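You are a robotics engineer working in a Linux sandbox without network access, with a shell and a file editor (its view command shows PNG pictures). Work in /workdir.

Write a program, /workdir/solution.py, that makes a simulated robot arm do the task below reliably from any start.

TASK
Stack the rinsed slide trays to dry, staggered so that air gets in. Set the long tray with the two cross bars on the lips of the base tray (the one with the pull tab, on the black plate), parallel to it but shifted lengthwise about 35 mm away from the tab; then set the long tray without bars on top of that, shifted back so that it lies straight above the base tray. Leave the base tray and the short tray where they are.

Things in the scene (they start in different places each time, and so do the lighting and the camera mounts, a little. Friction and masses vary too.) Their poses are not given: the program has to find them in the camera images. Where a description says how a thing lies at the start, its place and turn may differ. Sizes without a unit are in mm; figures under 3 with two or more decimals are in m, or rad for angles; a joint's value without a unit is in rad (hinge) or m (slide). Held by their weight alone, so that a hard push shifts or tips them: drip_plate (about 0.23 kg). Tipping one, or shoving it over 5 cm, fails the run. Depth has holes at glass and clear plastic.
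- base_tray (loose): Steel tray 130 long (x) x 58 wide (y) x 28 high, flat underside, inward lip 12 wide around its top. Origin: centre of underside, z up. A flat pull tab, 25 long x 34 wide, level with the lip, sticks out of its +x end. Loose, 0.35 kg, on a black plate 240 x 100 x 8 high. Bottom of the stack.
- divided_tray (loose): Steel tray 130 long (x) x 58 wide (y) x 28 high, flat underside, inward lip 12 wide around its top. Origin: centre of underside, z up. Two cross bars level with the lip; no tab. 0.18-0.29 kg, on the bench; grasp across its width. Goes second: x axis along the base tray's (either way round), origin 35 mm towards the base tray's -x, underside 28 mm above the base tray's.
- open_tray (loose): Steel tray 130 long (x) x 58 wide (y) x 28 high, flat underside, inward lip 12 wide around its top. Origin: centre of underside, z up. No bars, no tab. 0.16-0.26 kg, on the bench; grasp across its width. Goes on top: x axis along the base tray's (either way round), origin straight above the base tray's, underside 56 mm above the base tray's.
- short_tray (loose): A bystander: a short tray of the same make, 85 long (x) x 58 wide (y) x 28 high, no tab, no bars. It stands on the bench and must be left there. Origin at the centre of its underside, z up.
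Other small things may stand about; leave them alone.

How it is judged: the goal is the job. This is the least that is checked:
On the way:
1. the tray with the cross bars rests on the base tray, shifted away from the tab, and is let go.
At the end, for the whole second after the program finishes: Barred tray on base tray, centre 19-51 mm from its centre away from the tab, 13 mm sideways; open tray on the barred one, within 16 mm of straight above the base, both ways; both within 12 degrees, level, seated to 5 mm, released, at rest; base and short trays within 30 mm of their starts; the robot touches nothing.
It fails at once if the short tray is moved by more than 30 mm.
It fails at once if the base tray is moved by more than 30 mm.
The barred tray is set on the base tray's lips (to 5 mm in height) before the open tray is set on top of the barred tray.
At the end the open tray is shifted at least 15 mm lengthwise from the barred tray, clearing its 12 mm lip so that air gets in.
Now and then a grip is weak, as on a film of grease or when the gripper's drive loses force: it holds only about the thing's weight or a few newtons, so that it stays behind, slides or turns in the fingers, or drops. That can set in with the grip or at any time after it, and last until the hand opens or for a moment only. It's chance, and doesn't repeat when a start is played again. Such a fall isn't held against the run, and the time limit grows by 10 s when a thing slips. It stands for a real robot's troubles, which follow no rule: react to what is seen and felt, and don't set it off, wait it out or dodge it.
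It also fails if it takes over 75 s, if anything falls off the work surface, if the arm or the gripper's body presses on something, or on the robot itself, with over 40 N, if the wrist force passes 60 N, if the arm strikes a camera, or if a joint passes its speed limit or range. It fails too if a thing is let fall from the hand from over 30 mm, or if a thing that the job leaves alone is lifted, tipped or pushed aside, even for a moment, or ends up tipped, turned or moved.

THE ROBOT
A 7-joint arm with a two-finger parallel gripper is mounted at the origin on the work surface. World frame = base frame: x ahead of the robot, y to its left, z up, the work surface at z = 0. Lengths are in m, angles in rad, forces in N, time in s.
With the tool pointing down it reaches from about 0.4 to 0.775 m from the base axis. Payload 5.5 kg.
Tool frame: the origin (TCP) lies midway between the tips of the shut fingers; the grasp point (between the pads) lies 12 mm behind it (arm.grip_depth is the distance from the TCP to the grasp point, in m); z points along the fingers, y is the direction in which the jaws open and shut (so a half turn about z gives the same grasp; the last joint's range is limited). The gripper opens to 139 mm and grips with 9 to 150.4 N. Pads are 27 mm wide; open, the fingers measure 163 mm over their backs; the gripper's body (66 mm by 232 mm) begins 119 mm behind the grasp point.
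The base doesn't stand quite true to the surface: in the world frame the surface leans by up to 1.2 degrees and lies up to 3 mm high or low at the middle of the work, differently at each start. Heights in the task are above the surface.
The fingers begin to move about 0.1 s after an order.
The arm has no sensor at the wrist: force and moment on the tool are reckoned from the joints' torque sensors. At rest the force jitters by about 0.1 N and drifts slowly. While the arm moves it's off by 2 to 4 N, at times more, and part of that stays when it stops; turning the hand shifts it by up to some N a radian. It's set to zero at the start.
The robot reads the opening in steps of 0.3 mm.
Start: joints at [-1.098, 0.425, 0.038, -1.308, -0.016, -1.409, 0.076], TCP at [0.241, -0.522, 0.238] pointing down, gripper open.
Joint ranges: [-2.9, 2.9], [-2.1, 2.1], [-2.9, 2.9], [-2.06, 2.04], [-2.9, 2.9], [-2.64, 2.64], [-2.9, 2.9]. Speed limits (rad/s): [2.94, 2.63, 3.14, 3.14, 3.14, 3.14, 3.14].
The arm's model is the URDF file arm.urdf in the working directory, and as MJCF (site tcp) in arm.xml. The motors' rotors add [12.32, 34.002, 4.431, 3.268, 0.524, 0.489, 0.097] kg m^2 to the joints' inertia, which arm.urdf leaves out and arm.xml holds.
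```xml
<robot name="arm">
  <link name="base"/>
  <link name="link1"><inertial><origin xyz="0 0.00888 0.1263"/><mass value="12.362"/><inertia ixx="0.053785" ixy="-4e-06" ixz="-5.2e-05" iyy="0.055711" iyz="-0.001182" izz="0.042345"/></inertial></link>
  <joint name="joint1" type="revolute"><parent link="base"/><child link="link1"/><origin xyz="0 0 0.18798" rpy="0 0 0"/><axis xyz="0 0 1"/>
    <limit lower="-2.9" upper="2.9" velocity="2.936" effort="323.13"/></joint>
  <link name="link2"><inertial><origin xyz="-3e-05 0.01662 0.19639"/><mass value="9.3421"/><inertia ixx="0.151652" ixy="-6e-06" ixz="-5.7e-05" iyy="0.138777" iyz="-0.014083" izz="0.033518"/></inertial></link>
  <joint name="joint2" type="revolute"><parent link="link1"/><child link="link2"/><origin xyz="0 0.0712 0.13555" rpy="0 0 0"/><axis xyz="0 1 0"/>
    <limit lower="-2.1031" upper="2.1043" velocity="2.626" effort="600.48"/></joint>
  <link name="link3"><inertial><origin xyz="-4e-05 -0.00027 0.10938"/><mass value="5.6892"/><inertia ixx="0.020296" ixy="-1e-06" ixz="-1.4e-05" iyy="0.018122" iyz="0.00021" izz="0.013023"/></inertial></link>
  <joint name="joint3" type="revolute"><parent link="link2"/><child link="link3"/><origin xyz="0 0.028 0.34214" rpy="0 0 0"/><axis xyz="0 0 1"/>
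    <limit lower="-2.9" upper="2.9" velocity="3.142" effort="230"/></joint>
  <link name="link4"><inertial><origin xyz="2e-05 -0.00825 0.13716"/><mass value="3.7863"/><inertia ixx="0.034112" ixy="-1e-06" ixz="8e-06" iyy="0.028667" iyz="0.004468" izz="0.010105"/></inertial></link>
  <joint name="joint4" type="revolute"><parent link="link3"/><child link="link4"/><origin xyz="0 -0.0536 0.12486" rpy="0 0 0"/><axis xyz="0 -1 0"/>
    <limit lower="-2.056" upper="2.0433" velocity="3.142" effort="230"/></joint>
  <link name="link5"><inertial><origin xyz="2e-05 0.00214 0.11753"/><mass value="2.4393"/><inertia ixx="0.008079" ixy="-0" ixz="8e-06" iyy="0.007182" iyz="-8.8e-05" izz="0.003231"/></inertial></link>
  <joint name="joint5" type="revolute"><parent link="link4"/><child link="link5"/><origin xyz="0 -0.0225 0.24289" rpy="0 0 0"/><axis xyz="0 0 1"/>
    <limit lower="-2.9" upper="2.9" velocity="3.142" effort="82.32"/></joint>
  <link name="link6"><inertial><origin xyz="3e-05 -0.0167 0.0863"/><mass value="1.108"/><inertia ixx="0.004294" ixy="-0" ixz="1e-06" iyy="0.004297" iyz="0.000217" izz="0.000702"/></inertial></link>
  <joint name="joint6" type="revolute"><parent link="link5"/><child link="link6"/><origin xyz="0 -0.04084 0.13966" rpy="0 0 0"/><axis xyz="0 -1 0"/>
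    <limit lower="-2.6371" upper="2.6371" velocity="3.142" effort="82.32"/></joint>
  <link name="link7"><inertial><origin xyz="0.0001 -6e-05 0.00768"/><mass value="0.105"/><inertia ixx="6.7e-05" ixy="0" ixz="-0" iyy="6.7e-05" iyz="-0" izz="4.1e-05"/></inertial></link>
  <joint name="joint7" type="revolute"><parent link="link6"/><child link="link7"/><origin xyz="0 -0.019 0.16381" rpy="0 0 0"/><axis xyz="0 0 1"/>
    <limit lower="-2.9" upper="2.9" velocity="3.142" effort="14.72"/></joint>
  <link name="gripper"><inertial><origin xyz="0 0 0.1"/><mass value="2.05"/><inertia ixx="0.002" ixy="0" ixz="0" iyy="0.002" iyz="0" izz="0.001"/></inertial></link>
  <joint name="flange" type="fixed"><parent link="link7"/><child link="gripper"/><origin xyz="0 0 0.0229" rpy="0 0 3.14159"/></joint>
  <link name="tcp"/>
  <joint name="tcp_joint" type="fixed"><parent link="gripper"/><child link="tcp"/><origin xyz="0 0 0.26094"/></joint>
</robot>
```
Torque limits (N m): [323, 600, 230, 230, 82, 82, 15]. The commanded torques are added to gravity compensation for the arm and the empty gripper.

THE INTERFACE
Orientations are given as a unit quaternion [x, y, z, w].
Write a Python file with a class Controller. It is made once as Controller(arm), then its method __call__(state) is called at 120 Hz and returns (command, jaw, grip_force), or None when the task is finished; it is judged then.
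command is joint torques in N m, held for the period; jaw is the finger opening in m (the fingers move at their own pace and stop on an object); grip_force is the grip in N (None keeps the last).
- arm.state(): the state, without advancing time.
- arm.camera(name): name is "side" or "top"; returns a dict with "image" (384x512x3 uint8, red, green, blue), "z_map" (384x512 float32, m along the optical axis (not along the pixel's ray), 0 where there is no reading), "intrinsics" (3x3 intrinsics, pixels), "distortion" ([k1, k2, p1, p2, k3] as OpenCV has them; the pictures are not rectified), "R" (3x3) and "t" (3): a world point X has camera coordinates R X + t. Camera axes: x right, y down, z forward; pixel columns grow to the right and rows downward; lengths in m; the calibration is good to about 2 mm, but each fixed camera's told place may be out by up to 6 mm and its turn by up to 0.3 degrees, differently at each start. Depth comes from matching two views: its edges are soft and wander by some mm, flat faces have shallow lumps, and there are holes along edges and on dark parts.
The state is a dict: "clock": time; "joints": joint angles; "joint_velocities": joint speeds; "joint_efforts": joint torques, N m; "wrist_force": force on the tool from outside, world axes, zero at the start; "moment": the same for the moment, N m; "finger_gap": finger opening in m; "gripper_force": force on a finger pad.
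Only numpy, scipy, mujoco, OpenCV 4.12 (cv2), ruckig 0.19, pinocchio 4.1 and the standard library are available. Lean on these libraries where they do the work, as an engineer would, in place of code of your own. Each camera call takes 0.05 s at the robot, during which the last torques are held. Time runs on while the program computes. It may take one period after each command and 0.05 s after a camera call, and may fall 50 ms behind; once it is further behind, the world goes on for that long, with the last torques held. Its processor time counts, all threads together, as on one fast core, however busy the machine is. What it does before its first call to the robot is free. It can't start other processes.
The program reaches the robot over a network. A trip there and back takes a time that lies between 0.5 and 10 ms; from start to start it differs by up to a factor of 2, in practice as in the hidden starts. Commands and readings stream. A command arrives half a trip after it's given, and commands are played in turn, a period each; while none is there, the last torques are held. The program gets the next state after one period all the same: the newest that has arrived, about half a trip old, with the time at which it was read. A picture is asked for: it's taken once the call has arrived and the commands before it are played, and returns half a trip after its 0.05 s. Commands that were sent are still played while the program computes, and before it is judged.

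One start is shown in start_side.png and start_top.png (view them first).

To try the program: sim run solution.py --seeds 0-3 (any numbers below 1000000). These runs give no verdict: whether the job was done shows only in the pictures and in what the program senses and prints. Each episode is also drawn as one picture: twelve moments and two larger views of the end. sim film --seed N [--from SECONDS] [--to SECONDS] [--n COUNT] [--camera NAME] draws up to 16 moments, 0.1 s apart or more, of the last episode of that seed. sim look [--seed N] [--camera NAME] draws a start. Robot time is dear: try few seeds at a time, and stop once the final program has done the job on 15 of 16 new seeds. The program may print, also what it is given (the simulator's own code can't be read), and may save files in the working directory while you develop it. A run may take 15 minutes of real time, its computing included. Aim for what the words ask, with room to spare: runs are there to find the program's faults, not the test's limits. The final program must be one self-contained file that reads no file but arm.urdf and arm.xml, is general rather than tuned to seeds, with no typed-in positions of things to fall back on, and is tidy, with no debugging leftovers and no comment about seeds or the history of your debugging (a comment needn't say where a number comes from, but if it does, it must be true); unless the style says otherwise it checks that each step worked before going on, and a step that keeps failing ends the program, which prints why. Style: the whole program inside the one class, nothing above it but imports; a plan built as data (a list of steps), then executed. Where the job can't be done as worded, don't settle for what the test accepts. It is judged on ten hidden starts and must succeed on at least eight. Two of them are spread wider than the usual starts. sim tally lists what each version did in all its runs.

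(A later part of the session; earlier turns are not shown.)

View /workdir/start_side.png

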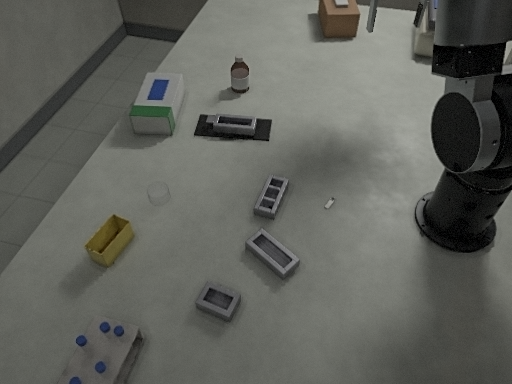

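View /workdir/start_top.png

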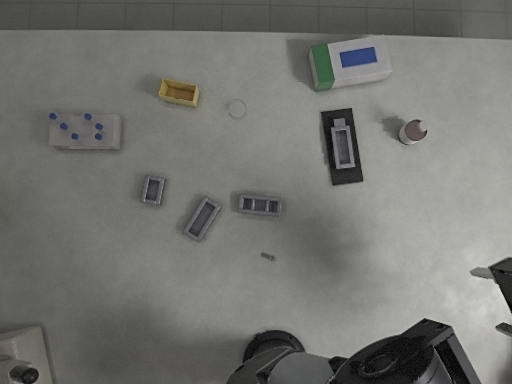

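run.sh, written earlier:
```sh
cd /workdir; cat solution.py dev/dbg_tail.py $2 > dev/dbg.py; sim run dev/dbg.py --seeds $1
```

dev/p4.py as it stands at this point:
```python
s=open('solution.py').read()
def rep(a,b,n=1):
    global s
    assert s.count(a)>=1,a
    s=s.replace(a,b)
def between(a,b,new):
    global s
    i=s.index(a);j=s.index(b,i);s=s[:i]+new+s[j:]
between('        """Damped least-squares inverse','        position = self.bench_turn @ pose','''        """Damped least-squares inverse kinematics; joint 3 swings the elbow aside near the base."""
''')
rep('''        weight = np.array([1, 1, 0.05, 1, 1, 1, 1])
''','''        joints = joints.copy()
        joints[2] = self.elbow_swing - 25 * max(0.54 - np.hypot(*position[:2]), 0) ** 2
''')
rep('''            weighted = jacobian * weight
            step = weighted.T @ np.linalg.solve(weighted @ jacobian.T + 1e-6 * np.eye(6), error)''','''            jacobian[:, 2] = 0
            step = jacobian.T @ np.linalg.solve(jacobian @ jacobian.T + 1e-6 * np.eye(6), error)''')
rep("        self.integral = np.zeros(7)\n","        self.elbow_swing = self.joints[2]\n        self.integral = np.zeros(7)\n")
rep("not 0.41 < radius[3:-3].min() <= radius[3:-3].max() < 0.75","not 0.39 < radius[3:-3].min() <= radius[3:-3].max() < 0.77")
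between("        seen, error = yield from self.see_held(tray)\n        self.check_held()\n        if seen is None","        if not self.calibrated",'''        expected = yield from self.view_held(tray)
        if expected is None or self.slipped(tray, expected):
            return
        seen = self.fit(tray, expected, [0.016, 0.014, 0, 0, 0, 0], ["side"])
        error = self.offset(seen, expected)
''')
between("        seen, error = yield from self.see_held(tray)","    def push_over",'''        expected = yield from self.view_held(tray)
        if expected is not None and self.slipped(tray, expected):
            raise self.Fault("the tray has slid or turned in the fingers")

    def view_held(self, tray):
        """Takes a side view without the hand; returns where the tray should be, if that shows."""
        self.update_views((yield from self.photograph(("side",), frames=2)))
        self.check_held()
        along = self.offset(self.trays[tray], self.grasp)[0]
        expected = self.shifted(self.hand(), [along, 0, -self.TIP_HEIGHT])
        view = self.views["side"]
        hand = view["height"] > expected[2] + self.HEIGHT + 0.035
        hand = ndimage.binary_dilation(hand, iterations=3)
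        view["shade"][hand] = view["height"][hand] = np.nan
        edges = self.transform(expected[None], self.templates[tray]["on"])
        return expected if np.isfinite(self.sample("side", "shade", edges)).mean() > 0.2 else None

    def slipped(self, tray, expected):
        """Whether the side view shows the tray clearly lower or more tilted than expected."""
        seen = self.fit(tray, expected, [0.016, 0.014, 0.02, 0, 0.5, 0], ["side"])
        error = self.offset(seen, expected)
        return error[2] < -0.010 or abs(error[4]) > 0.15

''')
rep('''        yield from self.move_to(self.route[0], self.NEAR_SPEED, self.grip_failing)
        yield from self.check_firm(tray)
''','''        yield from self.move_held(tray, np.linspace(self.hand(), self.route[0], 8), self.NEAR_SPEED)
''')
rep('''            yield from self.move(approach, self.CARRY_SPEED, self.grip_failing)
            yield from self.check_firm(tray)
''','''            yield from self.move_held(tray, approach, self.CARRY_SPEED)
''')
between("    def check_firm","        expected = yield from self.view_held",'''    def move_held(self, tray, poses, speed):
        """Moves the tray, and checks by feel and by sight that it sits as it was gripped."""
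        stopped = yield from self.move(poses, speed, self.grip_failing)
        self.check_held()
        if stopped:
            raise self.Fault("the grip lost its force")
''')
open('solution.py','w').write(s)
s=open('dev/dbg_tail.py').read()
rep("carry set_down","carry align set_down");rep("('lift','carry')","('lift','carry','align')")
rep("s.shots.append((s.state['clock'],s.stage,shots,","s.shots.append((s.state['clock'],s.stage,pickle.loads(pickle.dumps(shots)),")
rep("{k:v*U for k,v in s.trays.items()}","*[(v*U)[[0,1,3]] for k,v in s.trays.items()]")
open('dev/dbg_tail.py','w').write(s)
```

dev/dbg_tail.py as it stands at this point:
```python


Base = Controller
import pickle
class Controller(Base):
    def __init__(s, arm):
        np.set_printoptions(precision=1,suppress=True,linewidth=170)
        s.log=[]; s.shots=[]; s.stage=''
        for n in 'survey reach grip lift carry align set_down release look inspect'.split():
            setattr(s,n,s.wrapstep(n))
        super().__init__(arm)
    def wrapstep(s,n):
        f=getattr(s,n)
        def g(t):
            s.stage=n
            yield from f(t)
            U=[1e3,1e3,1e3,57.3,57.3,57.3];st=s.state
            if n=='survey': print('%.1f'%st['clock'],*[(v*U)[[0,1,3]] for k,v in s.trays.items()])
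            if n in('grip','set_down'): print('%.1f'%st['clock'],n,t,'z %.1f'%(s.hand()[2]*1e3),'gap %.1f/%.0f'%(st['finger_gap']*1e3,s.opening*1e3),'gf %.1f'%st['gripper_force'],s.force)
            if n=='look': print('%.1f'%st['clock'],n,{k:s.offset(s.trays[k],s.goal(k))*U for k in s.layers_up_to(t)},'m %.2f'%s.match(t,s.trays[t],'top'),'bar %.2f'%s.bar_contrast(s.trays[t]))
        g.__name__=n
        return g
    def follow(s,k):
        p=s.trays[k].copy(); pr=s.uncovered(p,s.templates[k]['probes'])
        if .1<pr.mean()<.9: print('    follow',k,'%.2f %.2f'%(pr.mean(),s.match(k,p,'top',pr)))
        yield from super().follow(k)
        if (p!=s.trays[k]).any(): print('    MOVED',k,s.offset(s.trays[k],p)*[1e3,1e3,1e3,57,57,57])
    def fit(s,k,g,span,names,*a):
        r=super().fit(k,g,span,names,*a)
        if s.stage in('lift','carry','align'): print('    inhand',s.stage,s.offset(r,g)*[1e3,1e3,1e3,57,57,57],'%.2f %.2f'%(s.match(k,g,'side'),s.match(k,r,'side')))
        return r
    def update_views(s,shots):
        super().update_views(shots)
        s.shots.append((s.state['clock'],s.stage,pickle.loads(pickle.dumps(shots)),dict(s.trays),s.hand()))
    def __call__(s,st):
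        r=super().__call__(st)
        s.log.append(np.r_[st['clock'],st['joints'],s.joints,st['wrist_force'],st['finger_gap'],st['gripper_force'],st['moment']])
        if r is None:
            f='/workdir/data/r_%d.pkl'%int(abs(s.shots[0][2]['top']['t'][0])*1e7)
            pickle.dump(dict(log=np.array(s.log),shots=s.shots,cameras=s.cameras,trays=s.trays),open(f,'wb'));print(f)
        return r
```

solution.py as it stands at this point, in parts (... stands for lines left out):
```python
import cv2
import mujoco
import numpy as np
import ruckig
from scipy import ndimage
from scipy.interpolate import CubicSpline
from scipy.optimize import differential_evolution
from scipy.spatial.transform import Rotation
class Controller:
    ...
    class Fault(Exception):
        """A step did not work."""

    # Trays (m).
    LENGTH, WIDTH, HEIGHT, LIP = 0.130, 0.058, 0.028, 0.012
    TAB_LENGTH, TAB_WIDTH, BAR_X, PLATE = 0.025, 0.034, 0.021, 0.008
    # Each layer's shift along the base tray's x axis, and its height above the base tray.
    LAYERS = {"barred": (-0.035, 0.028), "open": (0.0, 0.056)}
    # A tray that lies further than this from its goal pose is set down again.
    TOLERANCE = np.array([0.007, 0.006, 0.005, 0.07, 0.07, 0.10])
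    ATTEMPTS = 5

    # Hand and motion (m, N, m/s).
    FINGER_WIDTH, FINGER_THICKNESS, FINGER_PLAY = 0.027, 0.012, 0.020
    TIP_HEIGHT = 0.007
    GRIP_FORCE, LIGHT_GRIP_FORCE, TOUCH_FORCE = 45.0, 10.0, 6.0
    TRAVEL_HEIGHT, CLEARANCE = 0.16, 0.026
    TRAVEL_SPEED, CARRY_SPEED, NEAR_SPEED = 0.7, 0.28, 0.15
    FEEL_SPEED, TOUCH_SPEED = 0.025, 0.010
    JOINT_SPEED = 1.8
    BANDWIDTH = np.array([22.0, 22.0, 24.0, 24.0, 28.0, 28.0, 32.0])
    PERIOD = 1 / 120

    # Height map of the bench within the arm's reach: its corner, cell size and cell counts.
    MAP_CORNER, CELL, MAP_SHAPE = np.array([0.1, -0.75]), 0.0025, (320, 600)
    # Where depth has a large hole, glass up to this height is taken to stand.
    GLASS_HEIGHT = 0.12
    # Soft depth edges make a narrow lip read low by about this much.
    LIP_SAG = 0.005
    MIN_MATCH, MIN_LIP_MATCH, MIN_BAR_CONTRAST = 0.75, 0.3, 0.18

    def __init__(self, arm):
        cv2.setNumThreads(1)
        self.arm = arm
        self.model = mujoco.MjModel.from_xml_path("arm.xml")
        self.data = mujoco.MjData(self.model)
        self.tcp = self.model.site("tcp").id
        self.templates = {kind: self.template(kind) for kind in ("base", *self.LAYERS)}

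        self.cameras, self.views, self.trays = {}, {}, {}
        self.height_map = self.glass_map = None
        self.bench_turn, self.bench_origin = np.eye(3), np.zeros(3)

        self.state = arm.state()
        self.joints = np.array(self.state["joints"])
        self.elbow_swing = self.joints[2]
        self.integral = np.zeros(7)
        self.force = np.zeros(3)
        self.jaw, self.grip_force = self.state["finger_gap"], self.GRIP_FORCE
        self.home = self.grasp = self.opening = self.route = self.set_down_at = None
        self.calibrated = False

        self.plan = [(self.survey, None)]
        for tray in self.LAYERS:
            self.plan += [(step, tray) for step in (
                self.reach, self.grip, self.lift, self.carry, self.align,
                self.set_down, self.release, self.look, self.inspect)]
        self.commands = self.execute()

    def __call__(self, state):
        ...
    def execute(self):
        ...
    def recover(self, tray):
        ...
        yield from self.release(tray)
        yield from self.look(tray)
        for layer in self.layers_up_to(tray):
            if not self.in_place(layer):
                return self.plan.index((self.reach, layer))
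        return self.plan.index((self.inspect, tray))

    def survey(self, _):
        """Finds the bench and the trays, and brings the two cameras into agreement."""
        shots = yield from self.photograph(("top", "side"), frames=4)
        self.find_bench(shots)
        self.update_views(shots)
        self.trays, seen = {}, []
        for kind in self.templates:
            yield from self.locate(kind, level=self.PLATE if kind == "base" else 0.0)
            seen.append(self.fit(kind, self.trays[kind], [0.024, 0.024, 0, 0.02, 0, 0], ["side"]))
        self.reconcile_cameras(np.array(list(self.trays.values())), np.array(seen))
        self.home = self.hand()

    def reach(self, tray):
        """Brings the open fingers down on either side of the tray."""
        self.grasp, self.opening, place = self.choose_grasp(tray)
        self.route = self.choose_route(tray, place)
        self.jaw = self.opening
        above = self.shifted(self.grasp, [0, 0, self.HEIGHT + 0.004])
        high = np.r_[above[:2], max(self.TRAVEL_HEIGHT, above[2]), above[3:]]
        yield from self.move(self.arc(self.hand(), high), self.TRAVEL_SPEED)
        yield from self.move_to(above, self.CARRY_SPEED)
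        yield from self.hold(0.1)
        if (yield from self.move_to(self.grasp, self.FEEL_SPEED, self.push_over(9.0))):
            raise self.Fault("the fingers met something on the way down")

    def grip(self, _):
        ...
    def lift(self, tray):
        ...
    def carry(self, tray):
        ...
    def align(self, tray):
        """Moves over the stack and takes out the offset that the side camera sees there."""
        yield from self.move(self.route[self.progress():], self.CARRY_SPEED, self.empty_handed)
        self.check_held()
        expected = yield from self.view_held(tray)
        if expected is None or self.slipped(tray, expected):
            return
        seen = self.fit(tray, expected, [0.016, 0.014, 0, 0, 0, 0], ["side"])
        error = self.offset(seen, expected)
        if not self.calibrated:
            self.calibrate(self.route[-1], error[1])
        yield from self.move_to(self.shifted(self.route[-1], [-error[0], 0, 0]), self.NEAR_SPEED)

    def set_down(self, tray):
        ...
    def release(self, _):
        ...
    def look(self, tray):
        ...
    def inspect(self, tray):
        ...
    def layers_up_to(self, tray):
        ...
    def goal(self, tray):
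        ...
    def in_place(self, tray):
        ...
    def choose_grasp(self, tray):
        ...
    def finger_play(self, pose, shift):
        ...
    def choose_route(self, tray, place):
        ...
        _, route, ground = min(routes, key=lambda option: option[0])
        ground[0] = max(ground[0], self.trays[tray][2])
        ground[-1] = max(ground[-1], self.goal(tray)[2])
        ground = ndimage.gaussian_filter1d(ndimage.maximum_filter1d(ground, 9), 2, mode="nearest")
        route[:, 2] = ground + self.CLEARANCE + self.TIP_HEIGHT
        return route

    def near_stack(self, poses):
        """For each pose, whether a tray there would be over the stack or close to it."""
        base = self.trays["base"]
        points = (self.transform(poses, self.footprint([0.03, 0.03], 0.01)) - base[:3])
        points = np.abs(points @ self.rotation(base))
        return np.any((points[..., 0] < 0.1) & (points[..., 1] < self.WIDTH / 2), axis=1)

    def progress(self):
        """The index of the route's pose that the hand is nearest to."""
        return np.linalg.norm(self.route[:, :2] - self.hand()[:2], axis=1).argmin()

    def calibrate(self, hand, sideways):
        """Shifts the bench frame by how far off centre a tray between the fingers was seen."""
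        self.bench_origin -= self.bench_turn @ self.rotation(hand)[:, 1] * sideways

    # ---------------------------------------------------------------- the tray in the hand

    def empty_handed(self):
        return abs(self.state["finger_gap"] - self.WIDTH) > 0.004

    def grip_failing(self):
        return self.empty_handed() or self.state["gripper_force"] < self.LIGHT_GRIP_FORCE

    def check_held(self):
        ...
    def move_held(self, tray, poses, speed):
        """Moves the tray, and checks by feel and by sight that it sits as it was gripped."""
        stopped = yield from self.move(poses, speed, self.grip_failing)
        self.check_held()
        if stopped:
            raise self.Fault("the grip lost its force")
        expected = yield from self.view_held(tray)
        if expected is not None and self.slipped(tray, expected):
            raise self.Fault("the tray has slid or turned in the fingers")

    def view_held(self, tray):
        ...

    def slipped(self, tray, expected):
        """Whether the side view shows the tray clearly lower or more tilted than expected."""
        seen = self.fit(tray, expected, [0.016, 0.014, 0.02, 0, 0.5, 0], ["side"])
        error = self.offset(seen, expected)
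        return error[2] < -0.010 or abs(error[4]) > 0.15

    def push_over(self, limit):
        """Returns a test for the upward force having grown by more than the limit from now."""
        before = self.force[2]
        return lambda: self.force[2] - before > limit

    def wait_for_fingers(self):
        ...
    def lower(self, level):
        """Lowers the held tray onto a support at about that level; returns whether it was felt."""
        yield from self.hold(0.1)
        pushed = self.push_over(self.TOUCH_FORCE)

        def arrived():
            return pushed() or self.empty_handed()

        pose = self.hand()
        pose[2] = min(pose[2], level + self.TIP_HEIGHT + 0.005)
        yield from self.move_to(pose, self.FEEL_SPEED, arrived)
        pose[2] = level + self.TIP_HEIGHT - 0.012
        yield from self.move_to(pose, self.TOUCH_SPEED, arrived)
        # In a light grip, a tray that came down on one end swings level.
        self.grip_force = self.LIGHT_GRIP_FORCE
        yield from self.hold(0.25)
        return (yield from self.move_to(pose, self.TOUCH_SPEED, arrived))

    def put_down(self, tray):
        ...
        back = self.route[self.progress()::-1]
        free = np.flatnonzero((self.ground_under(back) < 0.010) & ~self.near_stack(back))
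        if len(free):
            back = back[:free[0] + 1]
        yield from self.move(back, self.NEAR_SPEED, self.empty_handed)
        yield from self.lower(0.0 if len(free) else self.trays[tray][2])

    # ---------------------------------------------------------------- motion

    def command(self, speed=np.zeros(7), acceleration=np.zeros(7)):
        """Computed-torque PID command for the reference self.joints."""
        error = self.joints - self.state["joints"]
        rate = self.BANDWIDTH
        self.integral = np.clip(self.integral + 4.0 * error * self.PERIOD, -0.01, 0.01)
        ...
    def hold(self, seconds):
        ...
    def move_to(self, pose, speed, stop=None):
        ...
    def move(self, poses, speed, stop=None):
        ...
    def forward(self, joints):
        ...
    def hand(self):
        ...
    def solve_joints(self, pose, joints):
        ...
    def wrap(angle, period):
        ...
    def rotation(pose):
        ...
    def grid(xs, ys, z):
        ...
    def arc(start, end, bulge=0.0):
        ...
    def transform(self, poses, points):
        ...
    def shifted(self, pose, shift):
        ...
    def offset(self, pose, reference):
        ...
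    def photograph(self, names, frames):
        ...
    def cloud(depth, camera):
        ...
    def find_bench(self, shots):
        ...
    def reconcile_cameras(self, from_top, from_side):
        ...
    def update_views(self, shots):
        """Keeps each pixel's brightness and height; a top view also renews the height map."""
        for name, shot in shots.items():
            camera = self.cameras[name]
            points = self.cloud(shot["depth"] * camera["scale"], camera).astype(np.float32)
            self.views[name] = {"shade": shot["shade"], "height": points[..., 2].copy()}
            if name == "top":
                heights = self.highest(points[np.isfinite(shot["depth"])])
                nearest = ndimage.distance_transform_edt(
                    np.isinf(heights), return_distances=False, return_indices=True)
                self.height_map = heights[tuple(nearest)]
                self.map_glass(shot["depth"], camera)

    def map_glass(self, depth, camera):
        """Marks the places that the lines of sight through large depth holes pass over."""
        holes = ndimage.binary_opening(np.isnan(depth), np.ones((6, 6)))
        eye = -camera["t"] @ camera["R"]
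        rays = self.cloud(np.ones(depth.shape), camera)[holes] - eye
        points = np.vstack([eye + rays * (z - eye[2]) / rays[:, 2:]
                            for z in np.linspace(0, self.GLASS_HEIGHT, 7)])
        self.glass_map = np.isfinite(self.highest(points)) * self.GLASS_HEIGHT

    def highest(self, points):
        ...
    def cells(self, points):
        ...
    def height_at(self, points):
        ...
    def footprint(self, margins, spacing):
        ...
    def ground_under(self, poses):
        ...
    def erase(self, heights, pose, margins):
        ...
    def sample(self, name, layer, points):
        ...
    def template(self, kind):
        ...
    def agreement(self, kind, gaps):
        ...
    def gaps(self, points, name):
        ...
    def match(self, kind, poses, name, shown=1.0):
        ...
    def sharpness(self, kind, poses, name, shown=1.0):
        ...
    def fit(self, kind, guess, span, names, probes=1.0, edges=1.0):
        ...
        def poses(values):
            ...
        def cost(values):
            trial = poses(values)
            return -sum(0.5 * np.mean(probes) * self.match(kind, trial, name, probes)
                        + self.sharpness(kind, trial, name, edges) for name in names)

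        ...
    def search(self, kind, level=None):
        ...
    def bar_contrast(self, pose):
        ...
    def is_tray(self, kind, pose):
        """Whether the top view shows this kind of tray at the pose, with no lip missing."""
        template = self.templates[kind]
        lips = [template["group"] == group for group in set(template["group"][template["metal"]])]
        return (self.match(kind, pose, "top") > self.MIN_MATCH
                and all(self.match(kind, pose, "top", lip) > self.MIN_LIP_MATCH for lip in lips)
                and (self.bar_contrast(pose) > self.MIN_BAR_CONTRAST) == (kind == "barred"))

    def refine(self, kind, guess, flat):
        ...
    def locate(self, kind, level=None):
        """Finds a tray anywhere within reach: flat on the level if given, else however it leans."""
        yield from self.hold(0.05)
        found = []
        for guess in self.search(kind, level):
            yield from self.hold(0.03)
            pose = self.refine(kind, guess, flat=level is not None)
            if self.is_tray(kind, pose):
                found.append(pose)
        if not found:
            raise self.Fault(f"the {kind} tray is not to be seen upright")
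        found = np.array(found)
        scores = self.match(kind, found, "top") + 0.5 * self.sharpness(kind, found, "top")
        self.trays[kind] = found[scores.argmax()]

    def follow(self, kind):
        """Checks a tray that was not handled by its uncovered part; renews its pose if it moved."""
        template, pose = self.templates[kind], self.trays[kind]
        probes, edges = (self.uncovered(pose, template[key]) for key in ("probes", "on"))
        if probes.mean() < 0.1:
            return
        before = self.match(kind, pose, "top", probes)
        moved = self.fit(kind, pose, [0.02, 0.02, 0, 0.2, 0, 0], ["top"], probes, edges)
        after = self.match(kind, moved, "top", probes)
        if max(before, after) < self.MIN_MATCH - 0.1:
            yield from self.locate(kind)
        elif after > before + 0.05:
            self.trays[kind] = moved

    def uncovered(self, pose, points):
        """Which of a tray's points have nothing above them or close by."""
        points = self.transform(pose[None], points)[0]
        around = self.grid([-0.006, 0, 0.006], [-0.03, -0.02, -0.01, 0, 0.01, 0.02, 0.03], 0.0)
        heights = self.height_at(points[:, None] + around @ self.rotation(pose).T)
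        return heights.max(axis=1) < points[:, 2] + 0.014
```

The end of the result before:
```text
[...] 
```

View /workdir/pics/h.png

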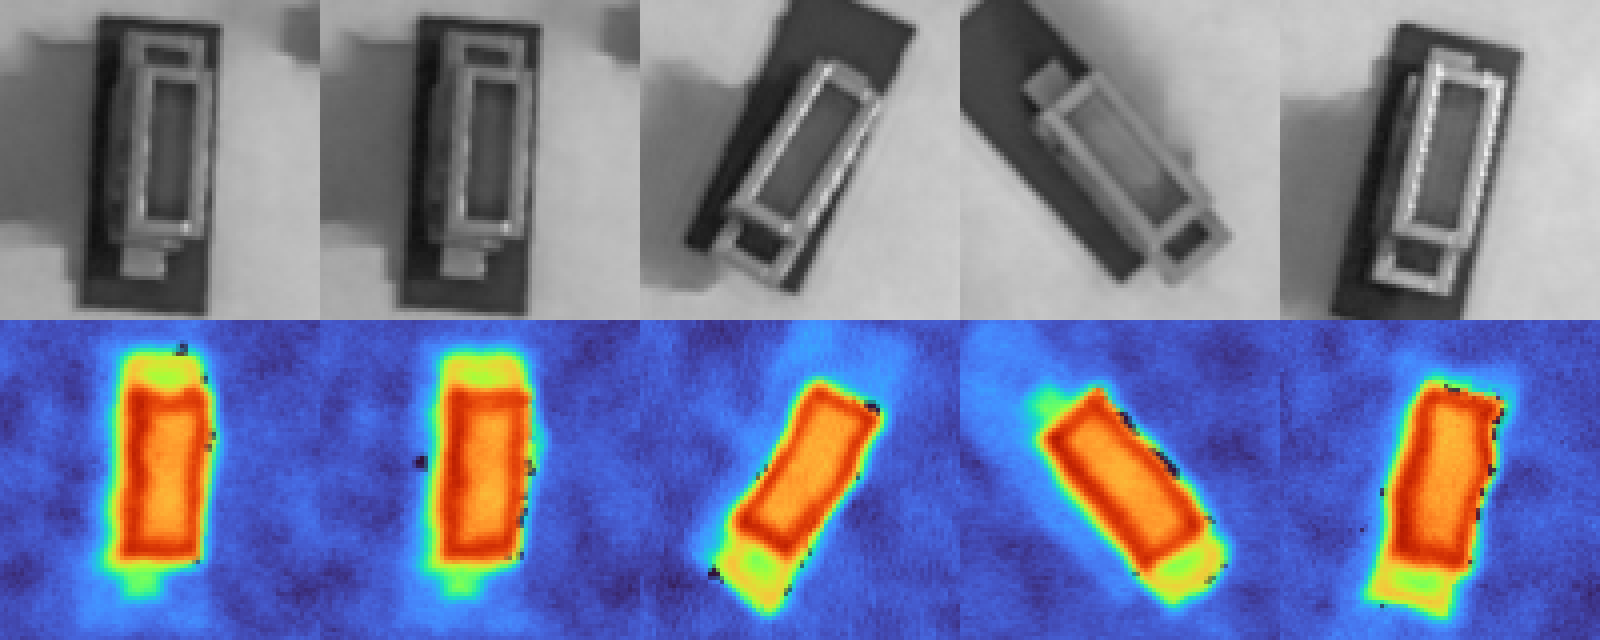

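```bash
cd /workdir; cat dev/hdr.py > dev/p5.py; cat >> dev/p5.py <<'E'
between("    # A tray that lies further","    # Hand and motion",'''    # A tray further than this from its goal pose is set down again. One that is already covered
    # is allowed somewhat more before the stack is taken apart.
    TOLERANCE, COVERED_SLACK = np.array([0.008, 0.007, 0.003, 0.08, 0.05, 0.05]), 1.4
    ATTEMPTS = 5

''')
rep('''    FINGER_WIDTH, FINGER_THICKNESS, FINGER_PLAY = 0.027, 0.012, 0.020
    TIP_HEIGHT = 0.007
''','''    FINGER_WIDTH, FINGER_THICKNESS = 0.027, 0.012
    LEAST_PLAY, MOST_PLAY = 0.004, 0.020  # between an open finger and the tray
    TIP_HEIGHTS = (0.007, 0.015)  # of the fingertips above the tray's underside
    MOST_TILT = 0.35
''')
rep("    # Where depth has a large hole, glass up to this height is taken to stand.\n    GLASS_HEIGHT = 0.12\n","    # A large hole in the depth counts as glass this tall; what is over the ceiling is the arm.\n    GLASS_HEIGHT, CEILING = 0.12, 0.17\n")
rep("MIN_MATCH, MIN_LIP_MATCH, MIN_BAR_CONTRAST = 0.75, 0.3, 0.18","MIN_MATCH, MIN_BAR_CONTRAST = 0.68, 0.18")
between("        self.cameras, self.views, self.trays","    def survey(",'''        self.cameras, self.views, self.trays, self.found_at = {}, {}, {}, {}
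        self.height_map = self.glass_map = None
        self.bench_turn, self.bench_origin = np.eye(3), np.zeros(3)

        self.state = arm.state()
        self.joints = np.array(self.state["joints"])
        self.elbow_swing = self.joints[2]
        self.integral = np.zeros(7)
        self.force = np.zeros(3)
        self.jaw, self.grip_force = self.state["finger_gap"], self.GRIP_FORCE
        self.firm_at = 0.0
        self.needed_play = self.LEAST_PLAY
        self.home = self.in_hand = self.opening = self.route = self.set_down_at = None

        self.plan = [(self.survey, None, None)]
        for tray in self.LAYERS:
            self.plan += self.transfer(tray, "stack")
        self.commands = self.execute()

    def __call__(self, state):
        self.state = state
        self.force += 0.4 * (np.asarray(state["wrist_force"]) - self.force)
        if state["gripper_force"] > 0.7 * self.GRIP_FORCE:
            self.firm_at = state["clock"]
        return next(self.commands, None)

    # ---------------------------------------------------------------- the plan

    def transfer(self, tray, target):
        """The steps that take a tray to the "stack", or back to its place on the "bench"."""
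        return [(step, tray, target) for step in (
            self.make_room, self.reach, self.grip, self.lift, self.carry, self.set_down,
            self.release, self.look, self.inspect)]

    def replan(self):
        """The steps that are left to do, given where the trays were last seen."""
        if self.in_place("barred", "stack"):
            return [] if self.in_place("open", "stack") else self.transfer("open", "stack")
        in_the_way = self.covers("open", "barred") or self.covers("open", "base")
        return ((self.transfer("open", "bench") if in_the_way else [])
                + self.transfer("barred", "stack") + self.transfer("open", "stack"))

    def execute(self):
        """Runs the plan. After a fault it frees the hand, looks again and makes a new plan."""
        faults, recovering = {}, False
        while self.plan:
            step, tray, target = entry = self.plan[0]
            try:
                yield from step(tray, target)
                self.plan.pop(0)
            except self.Fault as fault:
                faults[entry] = faults.get(entry, 0) + 1
                print(f"{self.state['clock']:.1f} s: {step.__name__} ({tray or 'bench'}): {fault}")
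                if faults[entry] == self.ATTEMPTS:
                    print(f"Giving up: {step.__name__} failed {self.ATTEMPTS} times: {fault}")
                    return
                if step != self.survey:
                    steps = () if step == self.inspect else (self.put_back, self.release, self.look)
                    self.plan, recovering = [(step, tray, target) for step in steps], True
            if recovering and not self.plan:
                self.plan, recovering = self.replan(), False
        print("The trays are stacked.")

    # ---------------------------------------------------------------- the steps

''')
rep("def survey(self, _)","def survey(self, *_)")
rep("        self.home = self.hand()\n","        self.home, self.found_at = self.hand(), dict(self.trays)\n")
between("    def reach(","    def near_stack(",'''    def make_room(self, tray, target):
        """Pushes a tray lengthwise out of a place that is too tight for the fingers."""
        pose = self.trays[tray]
        if self.find_grasp(pose, self.needed_play):
            return
        self.needed_play = self.LEAST_PLAY
        push = self.find_push(pose)
        if push:
            self.jaw = self.WIDTH - 3 * self.FINGER_THICKNESS
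            yield from self.come_down(push[0])
            before = self.force.copy()
            yield from self.move_to(push[1], 2 * self.FEEL_SPEED,
                                    lambda: np.linalg.norm(self.force - before) > 10.0)
            yield from self.move_to(self.hand() + 0.1 * (push[0] - push[1]), self.NEAR_SPEED)
            yield from self.release(tray, target)
            yield from self.look(tray, target)

    def reach(self, tray, target):
        """Brings the open fingers down on either side of the tray."""
        found = self.find_grasp(self.trays[tray], 0.001)
        if not found:
            raise self.Fault("there is no room for the fingers beside the tray")
        grasp, place = self.plan_grasp(self.trays[tray], self.goal(tray, target), *found)
        self.route = self.plan_route(tray, grasp, place)
        self.jaw = self.opening
        yield from self.come_down(grasp)

    def grip(self, *_):
        """Centres the tray with a light grip, then squeezes; grips anew if the force is missing."""
        for _ in range(2):
            self.gripping = True
            self.jaw, self.grip_force = self.WIDTH - 0.02, self.LIGHT_GRIP_FORCE
            yield from self.wait_for_fingers()
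            self.grip_force = self.GRIP_FORCE
            yield from self.wait_for_fingers()
            self.check_held()
            if self.firm_at == self.state["clock"]:
                return
            yield from self.let_go()
        raise self.Fault("the grip does not reach its force")

    def lift(self, tray, _):
        yield from self.move_held(tray, np.linspace(self.hand(), self.route[0], 8), self.NEAR_SPEED)

    def carry(self, tray, _):
        """Carries the tray to above its goal, checking how it hangs before it gets to the stack."""
        approach = self.route[:self.near_stack(self.route).argmax()]
        if len(approach) > 5:
            yield from self.move_held(tray, approach, self.CARRY_SPEED)
        yield from self.move(self.route[self.progress():], self.CARRY_SPEED, self.empty_handed)
        self.check_held()

    def set_down(self, tray, target):
        yield from self.lower(self.goal(tray, target)[2])
        self.check_held()
        self.set_down_at = self.hand()

    def put_back(self, tray, _):
        """Backs a held tray along its route to free bench, or to where it lay, and lowers it."""
        yield from self.hold(0.15)
        if not self.gripping or self.empty_handed():
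            return
        back = self.route[self.progress()::-1]
        free = np.flatnonzero((self.ground_under(back) < 0.012) & ~self.near_stack(back))
        if len(free):
            back = back[:free[0] + 1]
        yield from self.move(back, self.NEAR_SPEED, self.empty_handed)
        yield from self.lower(0.0 if len(free) else self.trays[tray][2])

    def release(self, *_):
        """Lets go and withdraws the hand from the cameras' view."""
        if self.gripping:
            yield from self.let_go()
        pose = self.hand()
        if pose[2] < self.TRAVEL_HEIGHT:
            pose = self.shifted(pose, [0, 0, self.TRAVEL_HEIGHT - pose[2]])
            yield from self.move_to(pose, self.TRAVEL_SPEED)
        yield from self.move(self.arc(pose, self.home), self.TRAVEL_SPEED)

    def look(self, tray, _):
        """Finds the tray that was handled, and follows the others if they were nudged."""
        hand, self.set_down_at = self.set_down_at, None
        self.update_views((yield from self.photograph(("top", "side"), frames=3)))
        yield from self.locate(tray)
        for kind in self.templates:
            if kind != tray:
                yield from self.follow(kind)
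        if hand is not None:
            # The fingers had centred the tray, so an offset across them is the cameras' error.
            error = self.offset(self.trays[tray], hand)
            if abs(error[1]) < 0.016 and np.all(np.abs(error[3:]) < 0.05):
                self.bench_origin -= self.bench_turn @ self.rotation(hand)[:, 1] * error[1]

    def inspect(self, tray, target):
        """Checks that the tray lies at its goal, and that the barred tray under it still does."""
        yield from self.hold(0.05)
        for layer in ("barred", tray) if target == "stack" else ():
            if not self.in_place(layer, target):
                error = self.offset(self.trays[layer], self.goal(layer, target))
                raise self.Fault(f"the {layer} tray is off by {np.round(error[:3] * 1000)} mm "
                                 f"and {np.round(np.degrees(error[3:]))} degrees")
        if target == "bench" and self.trays[tray][2] > self.PLATE:
            raise self.Fault(f"the {tray} tray is not on the bench")

    # ---------------------------------------------------------------- goals, grasps and routes

    def goal(self, tray, target):
        if target == "bench":
            return self.found_at[tray]
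        shift, height = self.LAYERS[tray]
        return self.shifted(self.trays["base"], [shift, 0, height])

    def in_place(self, tray, target):
        slack = self.COVERED_SLACK if self.covers("open", tray) else 1.0
        error = self.offset(self.trays[tray], self.goal(tray, target))
        return np.all(np.abs(error) < slack * self.TOLERANCE)

    def covers(self, upper, lower):
        upper, lower = self.trays[upper], self.trays[lower]
        return upper[2] > lower[2] and self.overlaps(upper[None], lower, [0, 0])[0]

    def overlaps(self, poses, other, margins):
        """For each pose, whether a tray there is within the margins of the other, seen from above."""
        points = self.transform(poses, self.footprint([0, 0], 0.01)) - other[:3]
        points = np.abs(points @ self.rotation(other))[..., :2] - margins
        return np.all(points < [self.LENGTH / 2, self.WIDTH / 2], axis=2).any(axis=1)

    def find_grasp(self, pose, least_play):
        """The deepest, most central grasp with room: its shift, tip height and play, or None."""
        options = []
        for shift in np.linspace(-0.048, 0.048, 9):
            for tip in self.TIP_HEIGHTS:
                play = self.finger_play(pose, shift, tip)
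                if min(play) >= least_play:
                    merit = min(*play, 0.012) - 0.12 * abs(shift) - 0.3 * tip
                    options.append((merit, (shift, tip, play)))
        return max(options)[1] if options else None

    def finger_play(self, pose, shift, tip):
        """The gap to leave between each finger and the tray: half of the spare room on its side."""
        along = shift + np.linspace(-1, 1, 15) * (self.FINGER_WIDTH / 2 + 0.006)
        out = np.arange(0.010, self.FINGER_THICKNESS + 2 * self.MOST_PLAY, 0.001)
        play = []
        for side in (1, -1):
            strip = self.grid(along, side * (self.WIDTH / 2 + out), tip)
            blocked = self.blocked(pose, strip).reshape(len(along), len(out)).sum(axis=0) > 1
            room = out[blocked.argmax()] if blocked.any() else out[-1]
            play.append((room - self.FINGER_THICKNESS) / 2)
        return play

    def blocked(self, pose, points):
        """Which of the points, in the pose's frame, lie in the bench or in something on it."""
        points = self.transform(pose[None], points)[0]
        return (self.height_at(points) > points[:, 2] + 0.007) | (points[:, 2] < 0.002)

    def find_push(self, pose):
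        """Hand poses that start and end the shortest lengthwise push into the open, or None."""
        across, tip = np.linspace(-0.018, 0.018, 9), self.TIP_HEIGHTS[-1]
        end = self.LENGTH / 2
        for distance in np.arange(0.03, 0.14, 0.02):
            for way in (1, -1):
                behind = self.grid(-way * (end + np.arange(0.012, 0.05, 0.004)), across, tip)
                ahead = self.grid(way * (end + 0.012 + np.arange(0, distance, 0.004)), across, 0.01)
                if (self.blocked(pose, np.vstack([behind, ahead])).sum() < 3 and self.find_grasp(
                        self.shifted(pose, [way * (distance - 0.015), 0, 0]), 0.012)):
                    contact = -way * (end + self.FINGER_WIDTH / 2)
                    start = self.shifted(pose, [contact - way * 0.014, 0, tip]) * [1, 1, 1, 1, 0, 0]
                    return self.untwist(start, self.shifted(start, [way * (distance + 0.014), 0, 0]))
        return None

    def plan_grasp(self, pose, goal, shift, tip, play):
        """The hand's poses at the tray and at its goal; notes the opening and how the tray sits."""
        grasp = self.shifted(pose, [shift, (play[0] - play[1]) / 2, tip])
        grasp[4:] = np.clip(grasp[4:], -self.MOST_TILT, self.MOST_TILT)
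        place = np.r_[goal[:3], grasp[3] + self.wrap(goal[3] - grasp[3], np.pi), 0, 0]
        grasp, place = self.untwist(grasp, self.shifted(place, [shift, 0, tip]))
        self.opening = self.WIDTH + sum(play)
        self.in_hand = self.offset(pose, grasp) * [1, 0, 1, 0, 0, 0]
        self.in_hand[4] = pose[4] * np.sign(np.cos(pose[3] - grasp[3])) - grasp[4]
        return grasp, place

    @staticmethod
    def untwist(*poses):
        """The hand poses, given the half turns that keep the last joint nearest mid-range."""
        half_turns = round(np.mean([p[3] - np.arctan2(p[1], p[0]) for p in poses]) / np.pi)
        return [np.r_[p[:3], p[3] - half_turns * np.pi, p[4:] * (-1) ** half_turns] for p in poses]

    def plan_route(self, tray, grasp, place):
        """Hand poses from above the grasp to above the goal, round other things where possible."""
        # Neither the tray to be lifted nor the depth holes on the black plate are obstacles.
        self.erase(self.height_map, self.trays[tray], [0.012, 0.012])
        self.erase(self.glass_map, self.trays[tray], [0.02, 0.02])
        self.erase(self.glass_map, self.trays["base"], [0.12, 0.055])
        routes = []
        for bulge in np.linspace(-0.2, 0.2, 11):
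            route = self.arc(grasp, place, bulge)
            radius = np.hypot(route[3:-3, 0], route[3:-3, 1])
            if abs(bulge) > 0.01 and (radius.min() < 0.39 or radius.max() > 0.77):
                continue
            ground = self.ground_under(route)
            steps = np.linalg.norm(np.diff(route[:, :2], axis=0), axis=1)
            cost = steps @ (1 + 150 * np.maximum(ground[1:] - 0.012, 0))
            routes.append((cost, route, ground))
        _, route, ground = min(routes, key=lambda option: option[0])
        heights = ground + self.hang(self.in_hand)
        heights[[0, -1]] = np.maximum(heights[[0, -1]], [grasp[2], place[2]])
        heights = ndimage.gaussian_filter1d(ndimage.maximum_filter1d(heights, 9), 2, mode="nearest")
        route[:, 2] = heights + self.CLEARANCE
        return route

''')
between("        base = self.trays[\"base\"]\n        points = (self","    def progress",'''        return self.overlaps(poses, self.trays["base"], [0.065, 0.035])

''')
between("    def calibrate(","    # ---------------------------------------------------------------- the tray in","")
rep("        self.firm_at = 0.0\n","        self.gripping, self.firm_at = False, 0.0\n")
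rep('self.state["gripper_force"] < self.LIGHT_GRIP_FORCE','self.state["clock"] - self.firm_at > 0.25')
between("        expected = yield from self.view_held","    def push_over",'''        self.update_views((yield from self.photograph(("side",), frames=1)))
        sagging = self.sagging(tray)
        yield from self.hold(3 * self.PERIOD)
        self.check_held()
        if sagging:
            raise self.Fault("the tray has slid or turned in the fingers")

    def hang(self, in_hand):
        """How far the lowest edge of a tray with that pose in the hand is below the fingertips."""
        return self.LENGTH / 2 * abs(np.sin(in_hand[4])) - in_hand[2]

    def sagging(self, tray):
        """Whether the side view clearly shows the held tray hanging lower than it should."""
        expected = self.shifted(self.hand(), self.in_hand[:3])
        expected[4] += self.in_hand[4]
        view = self.views["side"]
        hand = view["height"] > expected[2] + self.HEIGHT + 0.035
        hand = ndimage.binary_dilation(hand, iterations=3)
        view["shade"][hand] = view["height"][hand] = np.nan
        edges = self.transform(expected[None], self.templates[tray]["on"])
        if np.isfinite(self.sample("side", "shade", edges)).mean() < 0.35:
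            return False
        firm = self.fit(tray, expected, [0.014, 0.014, 0, 0, 0, 0], ["side"])
        free = self.fit(tray, expected, [0.014, 0.014, 0.02, 0, 0.6, 0], ["side"])
        gain = np.diff(self.likeness(tray, np.array([firm, free]), "side"))[0]
        return gain > 0.08 and self.hang(self.offset(free, expected)) > self.CLEARANCE / 2

    def come_down(self, pose):
        """Travels to above the pose and descends to it, slowly and by feel among the trays."""
        high = self.shifted(pose, [0, 0, max(self.TRAVEL_HEIGHT - pose[2], 0.05)])
        yield from self.move(self.arc(self.hand(), high), self.TRAVEL_SPEED)
        near = self.shifted(pose, [0, 0, self.HEIGHT + 0.004])
        fingers = self.grid(np.linspace(-0.022, 0.022, 12),
                            np.linspace(-1, 1, 40) * (self.jaw / 2 + 0.022), 0.0)
        tallest = self.height_at(self.transform(near[None], fingers)).max()
        near = self.shifted(near, [0, 0, max(tallest + 0.005 - near[2], 0)])
        yield from self.move_to(near, self.TRAVEL_SPEED)
        yield from self.hold(0.15)
        if (yield from self.move_to(pose, self.FEEL_SPEED, self.push_over(9.0))):
            self.needed_play += 0.008
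            raise self.Fault("the fingers met something on the way down")

    def let_go(self):
        self.jaw = self.opening
        yield from self.wait_for_fingers()
        if self.state["finger_gap"] < self.WIDTH + 0.001:
            raise self.Fault("the fingers did not open")
        self.gripping = False

''')
between('        """Lowers the held tray onto',"    # ---------------------------------------------------------------- motion",'''        """Lowers the held tray until its support is felt, or to a little under that level."""
        yield from self.hold(0.1)
        pushed = self.push_over(self.TOUCH_FORCE)

        def arrived():
            return pushed() or self.empty_handed()

        pose, seated = self.hand(), level - self.in_hand[2]
        pose[2] = min(pose[2], seated + 0.004)
        yield from self.move_to(pose, self.FEEL_SPEED, arrived)
        pose[2] = seated - 0.005
        yield from self.move_to(pose, self.TOUCH_SPEED, arrived)
        if self.hand()[2] > seated + 0.003:
            # In a light grip, a tray that came down on one end swings level.
            self.grip_force = self.LIGHT_GRIP_FORCE
            yield from self.hold(0.25)
            pose[2] = seated
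            yield from self.move_to(pose, self.TOUCH_SPEED, arrived)

''')
rep('''                heights = self.highest(points[np.isfinite(shot["depth"])])
                nearest = ndimage.distance_transform_edt(
                    np.isinf(heights), return_distances=False, return_indices=True)
                self.height_map = heights[tuple(nearest)]
                self.map_glass(shot["depth"], camera)
''','''                arm = ndimage.binary_dilation(points[..., 2] > self.CEILING, iterations=10)
                holes = np.isnan(shot["depth"])
                self.map_heights(points[~holes & ~arm])
                self.map_glass(holes & ~ndimage.binary_propagation(arm, mask=holes), camera)

    def map_heights(self, points):
        """Grids the points; cells that a tall thing hides take the height of the low side."""
        heights = self.highest(points)
        distance, nearest = ndimage.distance_transform_edt(np.isinf(heights), return_indices=True)
        heights = heights[tuple(nearest)]
        self.height_map = np.where(distance < 1.5, heights, ndimage.minimum_filter(heights, 7))
''')
rep("def map_glass(self, depth, camera)","def map_glass(self, holes, camera)")
rep("binary_opening(np.isnan(depth),","binary_opening(holes,")
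rep("np.ones(depth.shape), camera)[holes]","np.ones(holes.shape), camera)[holes]")
rep('''            return -sum(0.5 * np.mean(probes) * self.match(kind, trial, name, probes)
                        + self.sharpness(kind, trial, name, edges) for name in names)''','''            return -sum(self.likeness(kind, trial, name, probes, edges) for name in names)''')
rep("    def fit(",'''    def likeness(self, kind, poses, name, probes=1.0, edges=1.0):
        return (0.5 * np.mean(probes) * self.match(kind, poses, name, probes)
                + self.sharpness(kind, poses, name, edges))

    def fit(''')
between('        lips = [template["group"]','                and (self.bar_contrast','''        lips = self.transform(pose[None], template["probes"][template["metal"]])[0]
        around = self.grid([-0.003, 0, 0.003], [-0.003, 0, 0.003], 0.0)
        missing = np.all(self.gaps(lips[:, None] + around, "top") > 0.014, axis=1)
        group = template["group"][template["metal"]]
        underside = self.transform(pose[None], self.footprint([0, 0], 0.03))
        return (self.match(kind, pose, "top") > self.MIN_MATCH
                and underside[..., 2].min() > -0.008
                and ndimage.mean(missing, group, np.unique(group)).max() <= 0.5
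''')
between('        template, pose = self.templates[kind], self.trays[kind]',"    def uncovered",'''        yield from self.hold(0.03)
        template, pose = self.templates[kind], self.trays[kind]
        probes, edges = (self.uncovered(pose, template[key]) for key in ("probes", "on"))
        if probes.mean() < 0.1:
            return
        moved = self.fit(kind, pose, [0.02, 0.02, 0, 0.25, 0, 0], ["top"], probes, edges)
        both = np.array([pose, moved])
        before, after = self.match(kind, both, "top", probes)
        travel = np.diff(self.transform(both, template["probes"][probes]), axis=0)
        if max(before, after) < self.MIN_MATCH - 0.1:
            yield from self.locate(kind)
        elif after > before and np.linalg.norm(travel, axis=2).mean() > 0.003:
            self.trays[kind] = moved

''')
open('solution.py','w').write(s)
s=open('dev/dbg_tail.py').read()
rep("carry align set_down","carry make_room put_back set_down");rep("def g(t):","def g(t,tg):");rep("yield from f(t)","yield from f(t,tg)")
rep("s.goal(k))*U for k in s.layers_up_to(t)}","s.goal(k,'stack'))*U for k in [t]}")
rep("        if .1<pr.mean()<.9: print","        if .1<pr.mean() and s.match(k,p,'top',pr)<.78: print")
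between("        if s.stage in('lift'","        return r",'''        if s.stage in('lift','carry'):
            if span[2]: print('    inhand',s.stage,(s.offset(r,g)*[1e3,1e3,1e3,57,57,57])[[2,4]],'gain %.2f'%np.diff(s.likeness(k,np.array([s.firmp,r]),'side'))[0])
            s.firmp=r
''')
open('dev/dbg_tail.py','w').write(s)
E
python3 dev/p5.py; OMP_NUM_THREADS=1 python3 dev/off.py | sed 's/.*side/side/' | paste - - - - | cut -c 90-; time sh dev/run.sh 3-8
```

```text
.86 6dof [ 0.2 -0.   0.   0.   0.   0. ] 0.37	side 0.96 6dof [-0.4 -0.1  0.   0.   0.   0. ] 0.29	side 0.94 6dof [ 0.2  0.   0.  -0.2  0.   0. ] 0.34
]	side 0.87 6dof [0.  0.  0.  0.1 0.  0. ] 0.32	side 0.94 6dof [-0.   0.3  0.   0.5  0.   0. ] 0.26	side 0.94 6dof [-0.2 -0.1  0.  -0.4  0.   0. ] 0.26
]	side 0.89 6dof [ 0.   0.1  0.  -0.   0.   0. ] 0.32	side 0.94 6dof [ 0.1 -0.1  0.   0.2  0.   0. ] 0.28	side 0.94 6dof [-0.1 -0.   0.  -0.1  0.   0. ] 0.35
17]	side 0.89 6dof [ 0.2 -0.1  0.  -0.1  0.   0. ] 0.32	side 0.94 6dof [-0.2  0.   0.   0.   0.   0. ] 0.28	side 0.96 6dof [-0.2 -0.   0.  -0.   0.   0. ] 0.32
de 0.91 6dof [ 0.5 -0.2  0.   0.2  0.   0. ] 0.33	side 0.97 6dof [-0.1  0.   0.  -0.2  0.   0. ] 0.32	side 0.96 6dof [-61.8 129.1   8.    3.9   0.    0. ] 0.32
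 6dof [-0.1 -0.1  0.   0.   0.   0. ] 0.29	side 0.94 6dof [-0.  -0.   0.   0.3  0.   0. ] 0.28	side 0.91 6dof [ 0.2 -0.   0.   0.   0.   0. ] 0.32
ide 0.86 6dof [-0.1 -0.1  0.   0.1  0.   0. ] 0.26	side 0.98 6dof [ 0.1  0.1  0.  -0.   0.   0. ] 0.27	side 0.91 6dof [ 0.1 -0.1  0.  -0.1  0.   0. ] 0.32
	side 0.95 6dof [ 0.1 -0.1  0.  -0.3  0.   0. ] 0.33	side 0.96 6dof [0.  0.1 0.  0.2 0.  0. ] 0.29	side 0.96 6dof [ 0.   0.   0.  -0.2  0.   0. ] 0.26
seed 3: ran (32.43 s, 0.77 s of it while the program computed)
  peaks (forces smoothed over 0.04 s; joint_speed as a share of its limit): {'wrist_N': 19.46, 'joint_speed': 0.53}
  printed:
    1.5 [ 410.8 -210.    22.1] [451.   69.  141.6] [443.3 381.1 125.8]
    7.4 grip barred z 7.0 gap 57.9/97 gf 45.0 [-0.7 -0.  -0.6]
        inhand lift [3.1 0.6] gain 0.02
        inhand carry [-1.6  0.5] gain 0.00
    12.5 set_down barred z 41.3 gap 57.9/97 gf 45.0 [-5.4  1.5 16.5]
    16.1 look {'barred': array([-2.1, -2.7,  0. ,  0.7,  0. ,  0. ])} m 0.71 bar 0.77
    21.2 grip open z 7.0 gap 57.9/97 gf 45.0 [-1.4  0.2  1.3]
        inhand lift [-2.   5.4] gain 0.01
        inhand carry [0.2 1.1] gain 0.00
    27.6 set_down open z 67.9 gap 57.9/97 gf 45.0 [-4.4 -0.2  9.6]
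        follow barred 0.32 0.59
    31.1 look {'open': array([-1.5, -0.3,  0. ,  1.2,  0. ,  0. ])} m 0.80 bar -0.02
    The trays are stacked.
    /workdir/data/r_401374.pkl
seed 4: ran (28.38 s, 0.7 s of it while the program computed)
  peaks (forces smoothed over 0.04 s; joint_speed as a share of its limit): {'wrist_N': 14.95, 'joint_speed': 0.56}
  printed:
    1.5 [ 567.8 -161.2  329.5] [639.5 160.6  73.2] [591.9 -20.6 144.9]
    6.3 grip barred z 7.0 gap 57.9/97 gf 45.0 [0.1 4.3 3.7]
        inhand lift [-1.4  1.7] gain 0.01
        inhand carry [1.2 1.3] gain -0.00
    11.2 set_down barred z 47.2 gap 57.9/97 gf 10.0 [1.7 0.2 4.5]
    14.8 look {'barred': array([-4.8, -0.6,  0. , -0.5,  0. ,  0. ])} m 0.82 bar 0.60
    19.4 grip open z 7.0 gap 57.9/97 gf 45.0 [ 2.8 -1.6  0.9]
        inhand lift [-2.1  1.1] gain 0.01
        inhand carry [-1.3  1.9] gain 0.01
    23.5 set_down open z 70.8 gap 57.9/97 gf 45.0 [ 1.5  1.3 14.6]
    27.0 look {'open': array([-0.9, -0.2,  0. ,  0.3,  0. ,  0. ])} m 0.83 bar -0.02
    The trays are stacked.
    /workdir/data/r_395917.pkl
seed 5: ran (30.99 s, 0.66 s of it while the program computed)
  peaks (forces smoothed over 0.04 s; joint_speed as a share of its limit): {'wrist_N': 9.59, 'joint_speed': 0.42}
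  printed:
    1.5 [ 658.  -215.     0.9] [588.9 138.7   6.2] [417.1 306.3  55.9]
    6.3 grip barred z 7.0 gap 57.9/97 gf 45.0 [-0.2 -4.8  0.3]
        inhand lift [2.7 1.3] gain 0.02
        inhand carry [-3.9  2.5] gain 0.06
    11.6 set_down barred z 38.0 gap 57.9/97 gf 40.2 [-0.3 -2.7  1.8]
    15.2 look {'barred': array([-2.5,  3.1,  0. , -0. ,  0. ,  0. ])} m 0.93 bar 0.36
    20.4 grip open z 7.0 gap 57.9/97 gf 45.0 [ 0.9 -6.6  0.6]
        inhand lift [-1.5 -1.3] gain 0.01
        inhand carry [-2.9 -1.2] gain 0.03
    26.0 set_down open z 71.7 gap 57.9/97 gf 45.0 [-2.  -2.6  9.8]
    29.6 look {'open': array([-1.2, -0.2,  0. , -0.4,  0. ,  0. ])} m 0.85 bar -0.00
    The trays are stacked.
    /workdir/data/r_376292.pkl
seed 6: ran (31.57 s, 0.68 s of it while the program computed)
  peaks (forces smoothed over 0.04 s; joint_speed as a share of its limit): {'wrist_N': 14.76, 'joint_speed': 0.44}
  printed:
    1.5 [ 558.1 -136.9   -2.9] [475.1 222.7 127.5] [501.  450.8 114.9]
    6.3 grip barred z 7.0 gap 57.9/97 gf 45.0 [-2.6 -0.6  4.1]
        inhand lift [-0.7  3.6] gain 0.02
        inhand carry [ 4.4 -0.2] gain 0.02
    11.5 set_down barred z 41.6 gap 57.9/97 gf 45.0 [-8.4  0.2 14.7]
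    15.2 look {'barred': array([-0.1, -0.9,  0. ,  0.1,  0. ,  0. ])} m 0.79 bar 0.47
    20.4 grip open z 7.0 gap 57.9/97 gf 45.0 [-0.2 -0.1  3.4]
        inhand lift [ 4.5 -3.3] gain 0.01
        inhand carry [ 2.9 -0.3] gain 0.01
    26.6 set_down open z 68.7 gap 57.9/97 gf 45.0 [-6.8  0.9 13.1]
        follow barred 0.32 0.75
    30.2 look {'open': array([-1.,  0.,  0., -0.,  0.,  0.])} m 0.79 bar -0.00
    The trays are stacked.
    /workdir/data/r_169129.pkl
seed 7: ran (30.88 s, 0.61 s of it while the program computed)
  peaks (forces smoothed over 0.04 s; joint_speed as a share of its limit): {'wrist_N': 16.03, 'joint_speed': 0.56}
  printed:
    1.4 [ 572.5 -173.6  333.4] [559.5 131.2  50.7] [450.6 281.5  70.6]
    6.3 grip barred z 7.0 gap 57.9/97 gf 45.0 [-4.9  0.8  1.9]
        inhand lift [ 0.6 -2.6] gain 0.01
        inhand carry [ 0.1 -0.5] gain 0.00
    11.4 set_down barred z 42.5 gap 57.9/97 gf 45.0 [-2.4  2.5 15.9]
    15.0 look {'barred': array([ 1.9,  0.7,  0. , -0.2,  0. ,  0. ])} m 0.91 bar 0.63
    20.0 grip open z 7.0 gap 57.9/97 gf 45.0 [ 0.3 -2.3  0.1]
        inhand lift [1. 1.] gain 0.01
        inhand carry [1.8 2.3] gain 0.04
    26.0 set_down open z 70.4 gap 57.9/97 gf 45.0 [-2.2  2.3 13. ]
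    29.5 look {'open': array([-1.8, -0.5,  0. ,  0.3,  0. ,  0. ])} m 0.80 bar -0.01
    The trays are stacked.
    /workdir/data/r_345835.pkl
seed 8: ran (29.89 s, 0.66 s of it while the program computed)
  peaks (forces smoothed over 0.04 s; joint_speed as a share of its limit): {'wrist_N': 10.22, 'joint_speed': 0.5}
  printed:
    1.4 [ 579.7 -243.8  355.3] [476.   59.7 159.3] [471.5 253.3 123.7]
    6.0 grip barred z 7.0 gap 57.9/97 gf 45.0 [ 5.4 -0.2  1.6]
        inhand lift [3.2 2.2] gain 0.02
        inhand carry [1.8 0.7] gain 0.02
    10.8 set_down barred z 42.4 gap 57.9/97 gf 45.0 [5.6 1.3 8.5]
        follow base 0.27 0.75
    14.3 look {'barred': array([-1.6, -4.2,  0. , -0.7,  0. ,  0. ])} m 0.86 bar 0.77
    19.2 grip open z 7.0 gap 57.9/97 gf 45.0 [ 2.1  0.6 -1. ]
        inhand lift [-3.2  5.5] gain 0.01
        inhand carry [1.  0.6] gain 0.01
    25.0 set_down open z 70.0 gap 57.9/97 gf 45.0 [ 6.2  1.6 10. ]
    28.5 look {'open': array([-2.2, -0.8,  0. ,  0.7,  0. ,  0. ])} m 0.81 bar -0.01
    The trays are stacked.
    /workdir/data/r_64766.pkl
seed 3 drawn, picture: /workdir/pics/film_22_3.png
seed 4 drawn, picture: /workdir/pics/film_22_4.png
seed 5 drawn, picture: /workdir/pics/film_22_5.png
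seed 6 drawn, picture: /workdir/pics/film_22_6.png
seed 7 drawn, picture: /workdir/pics/film_22_7.png
seed 8 drawn, picture: /workdir/pics/film_22_8.png
6 run

real	0m46.257s
user	0m0.022s
sys	0m0.008s
```

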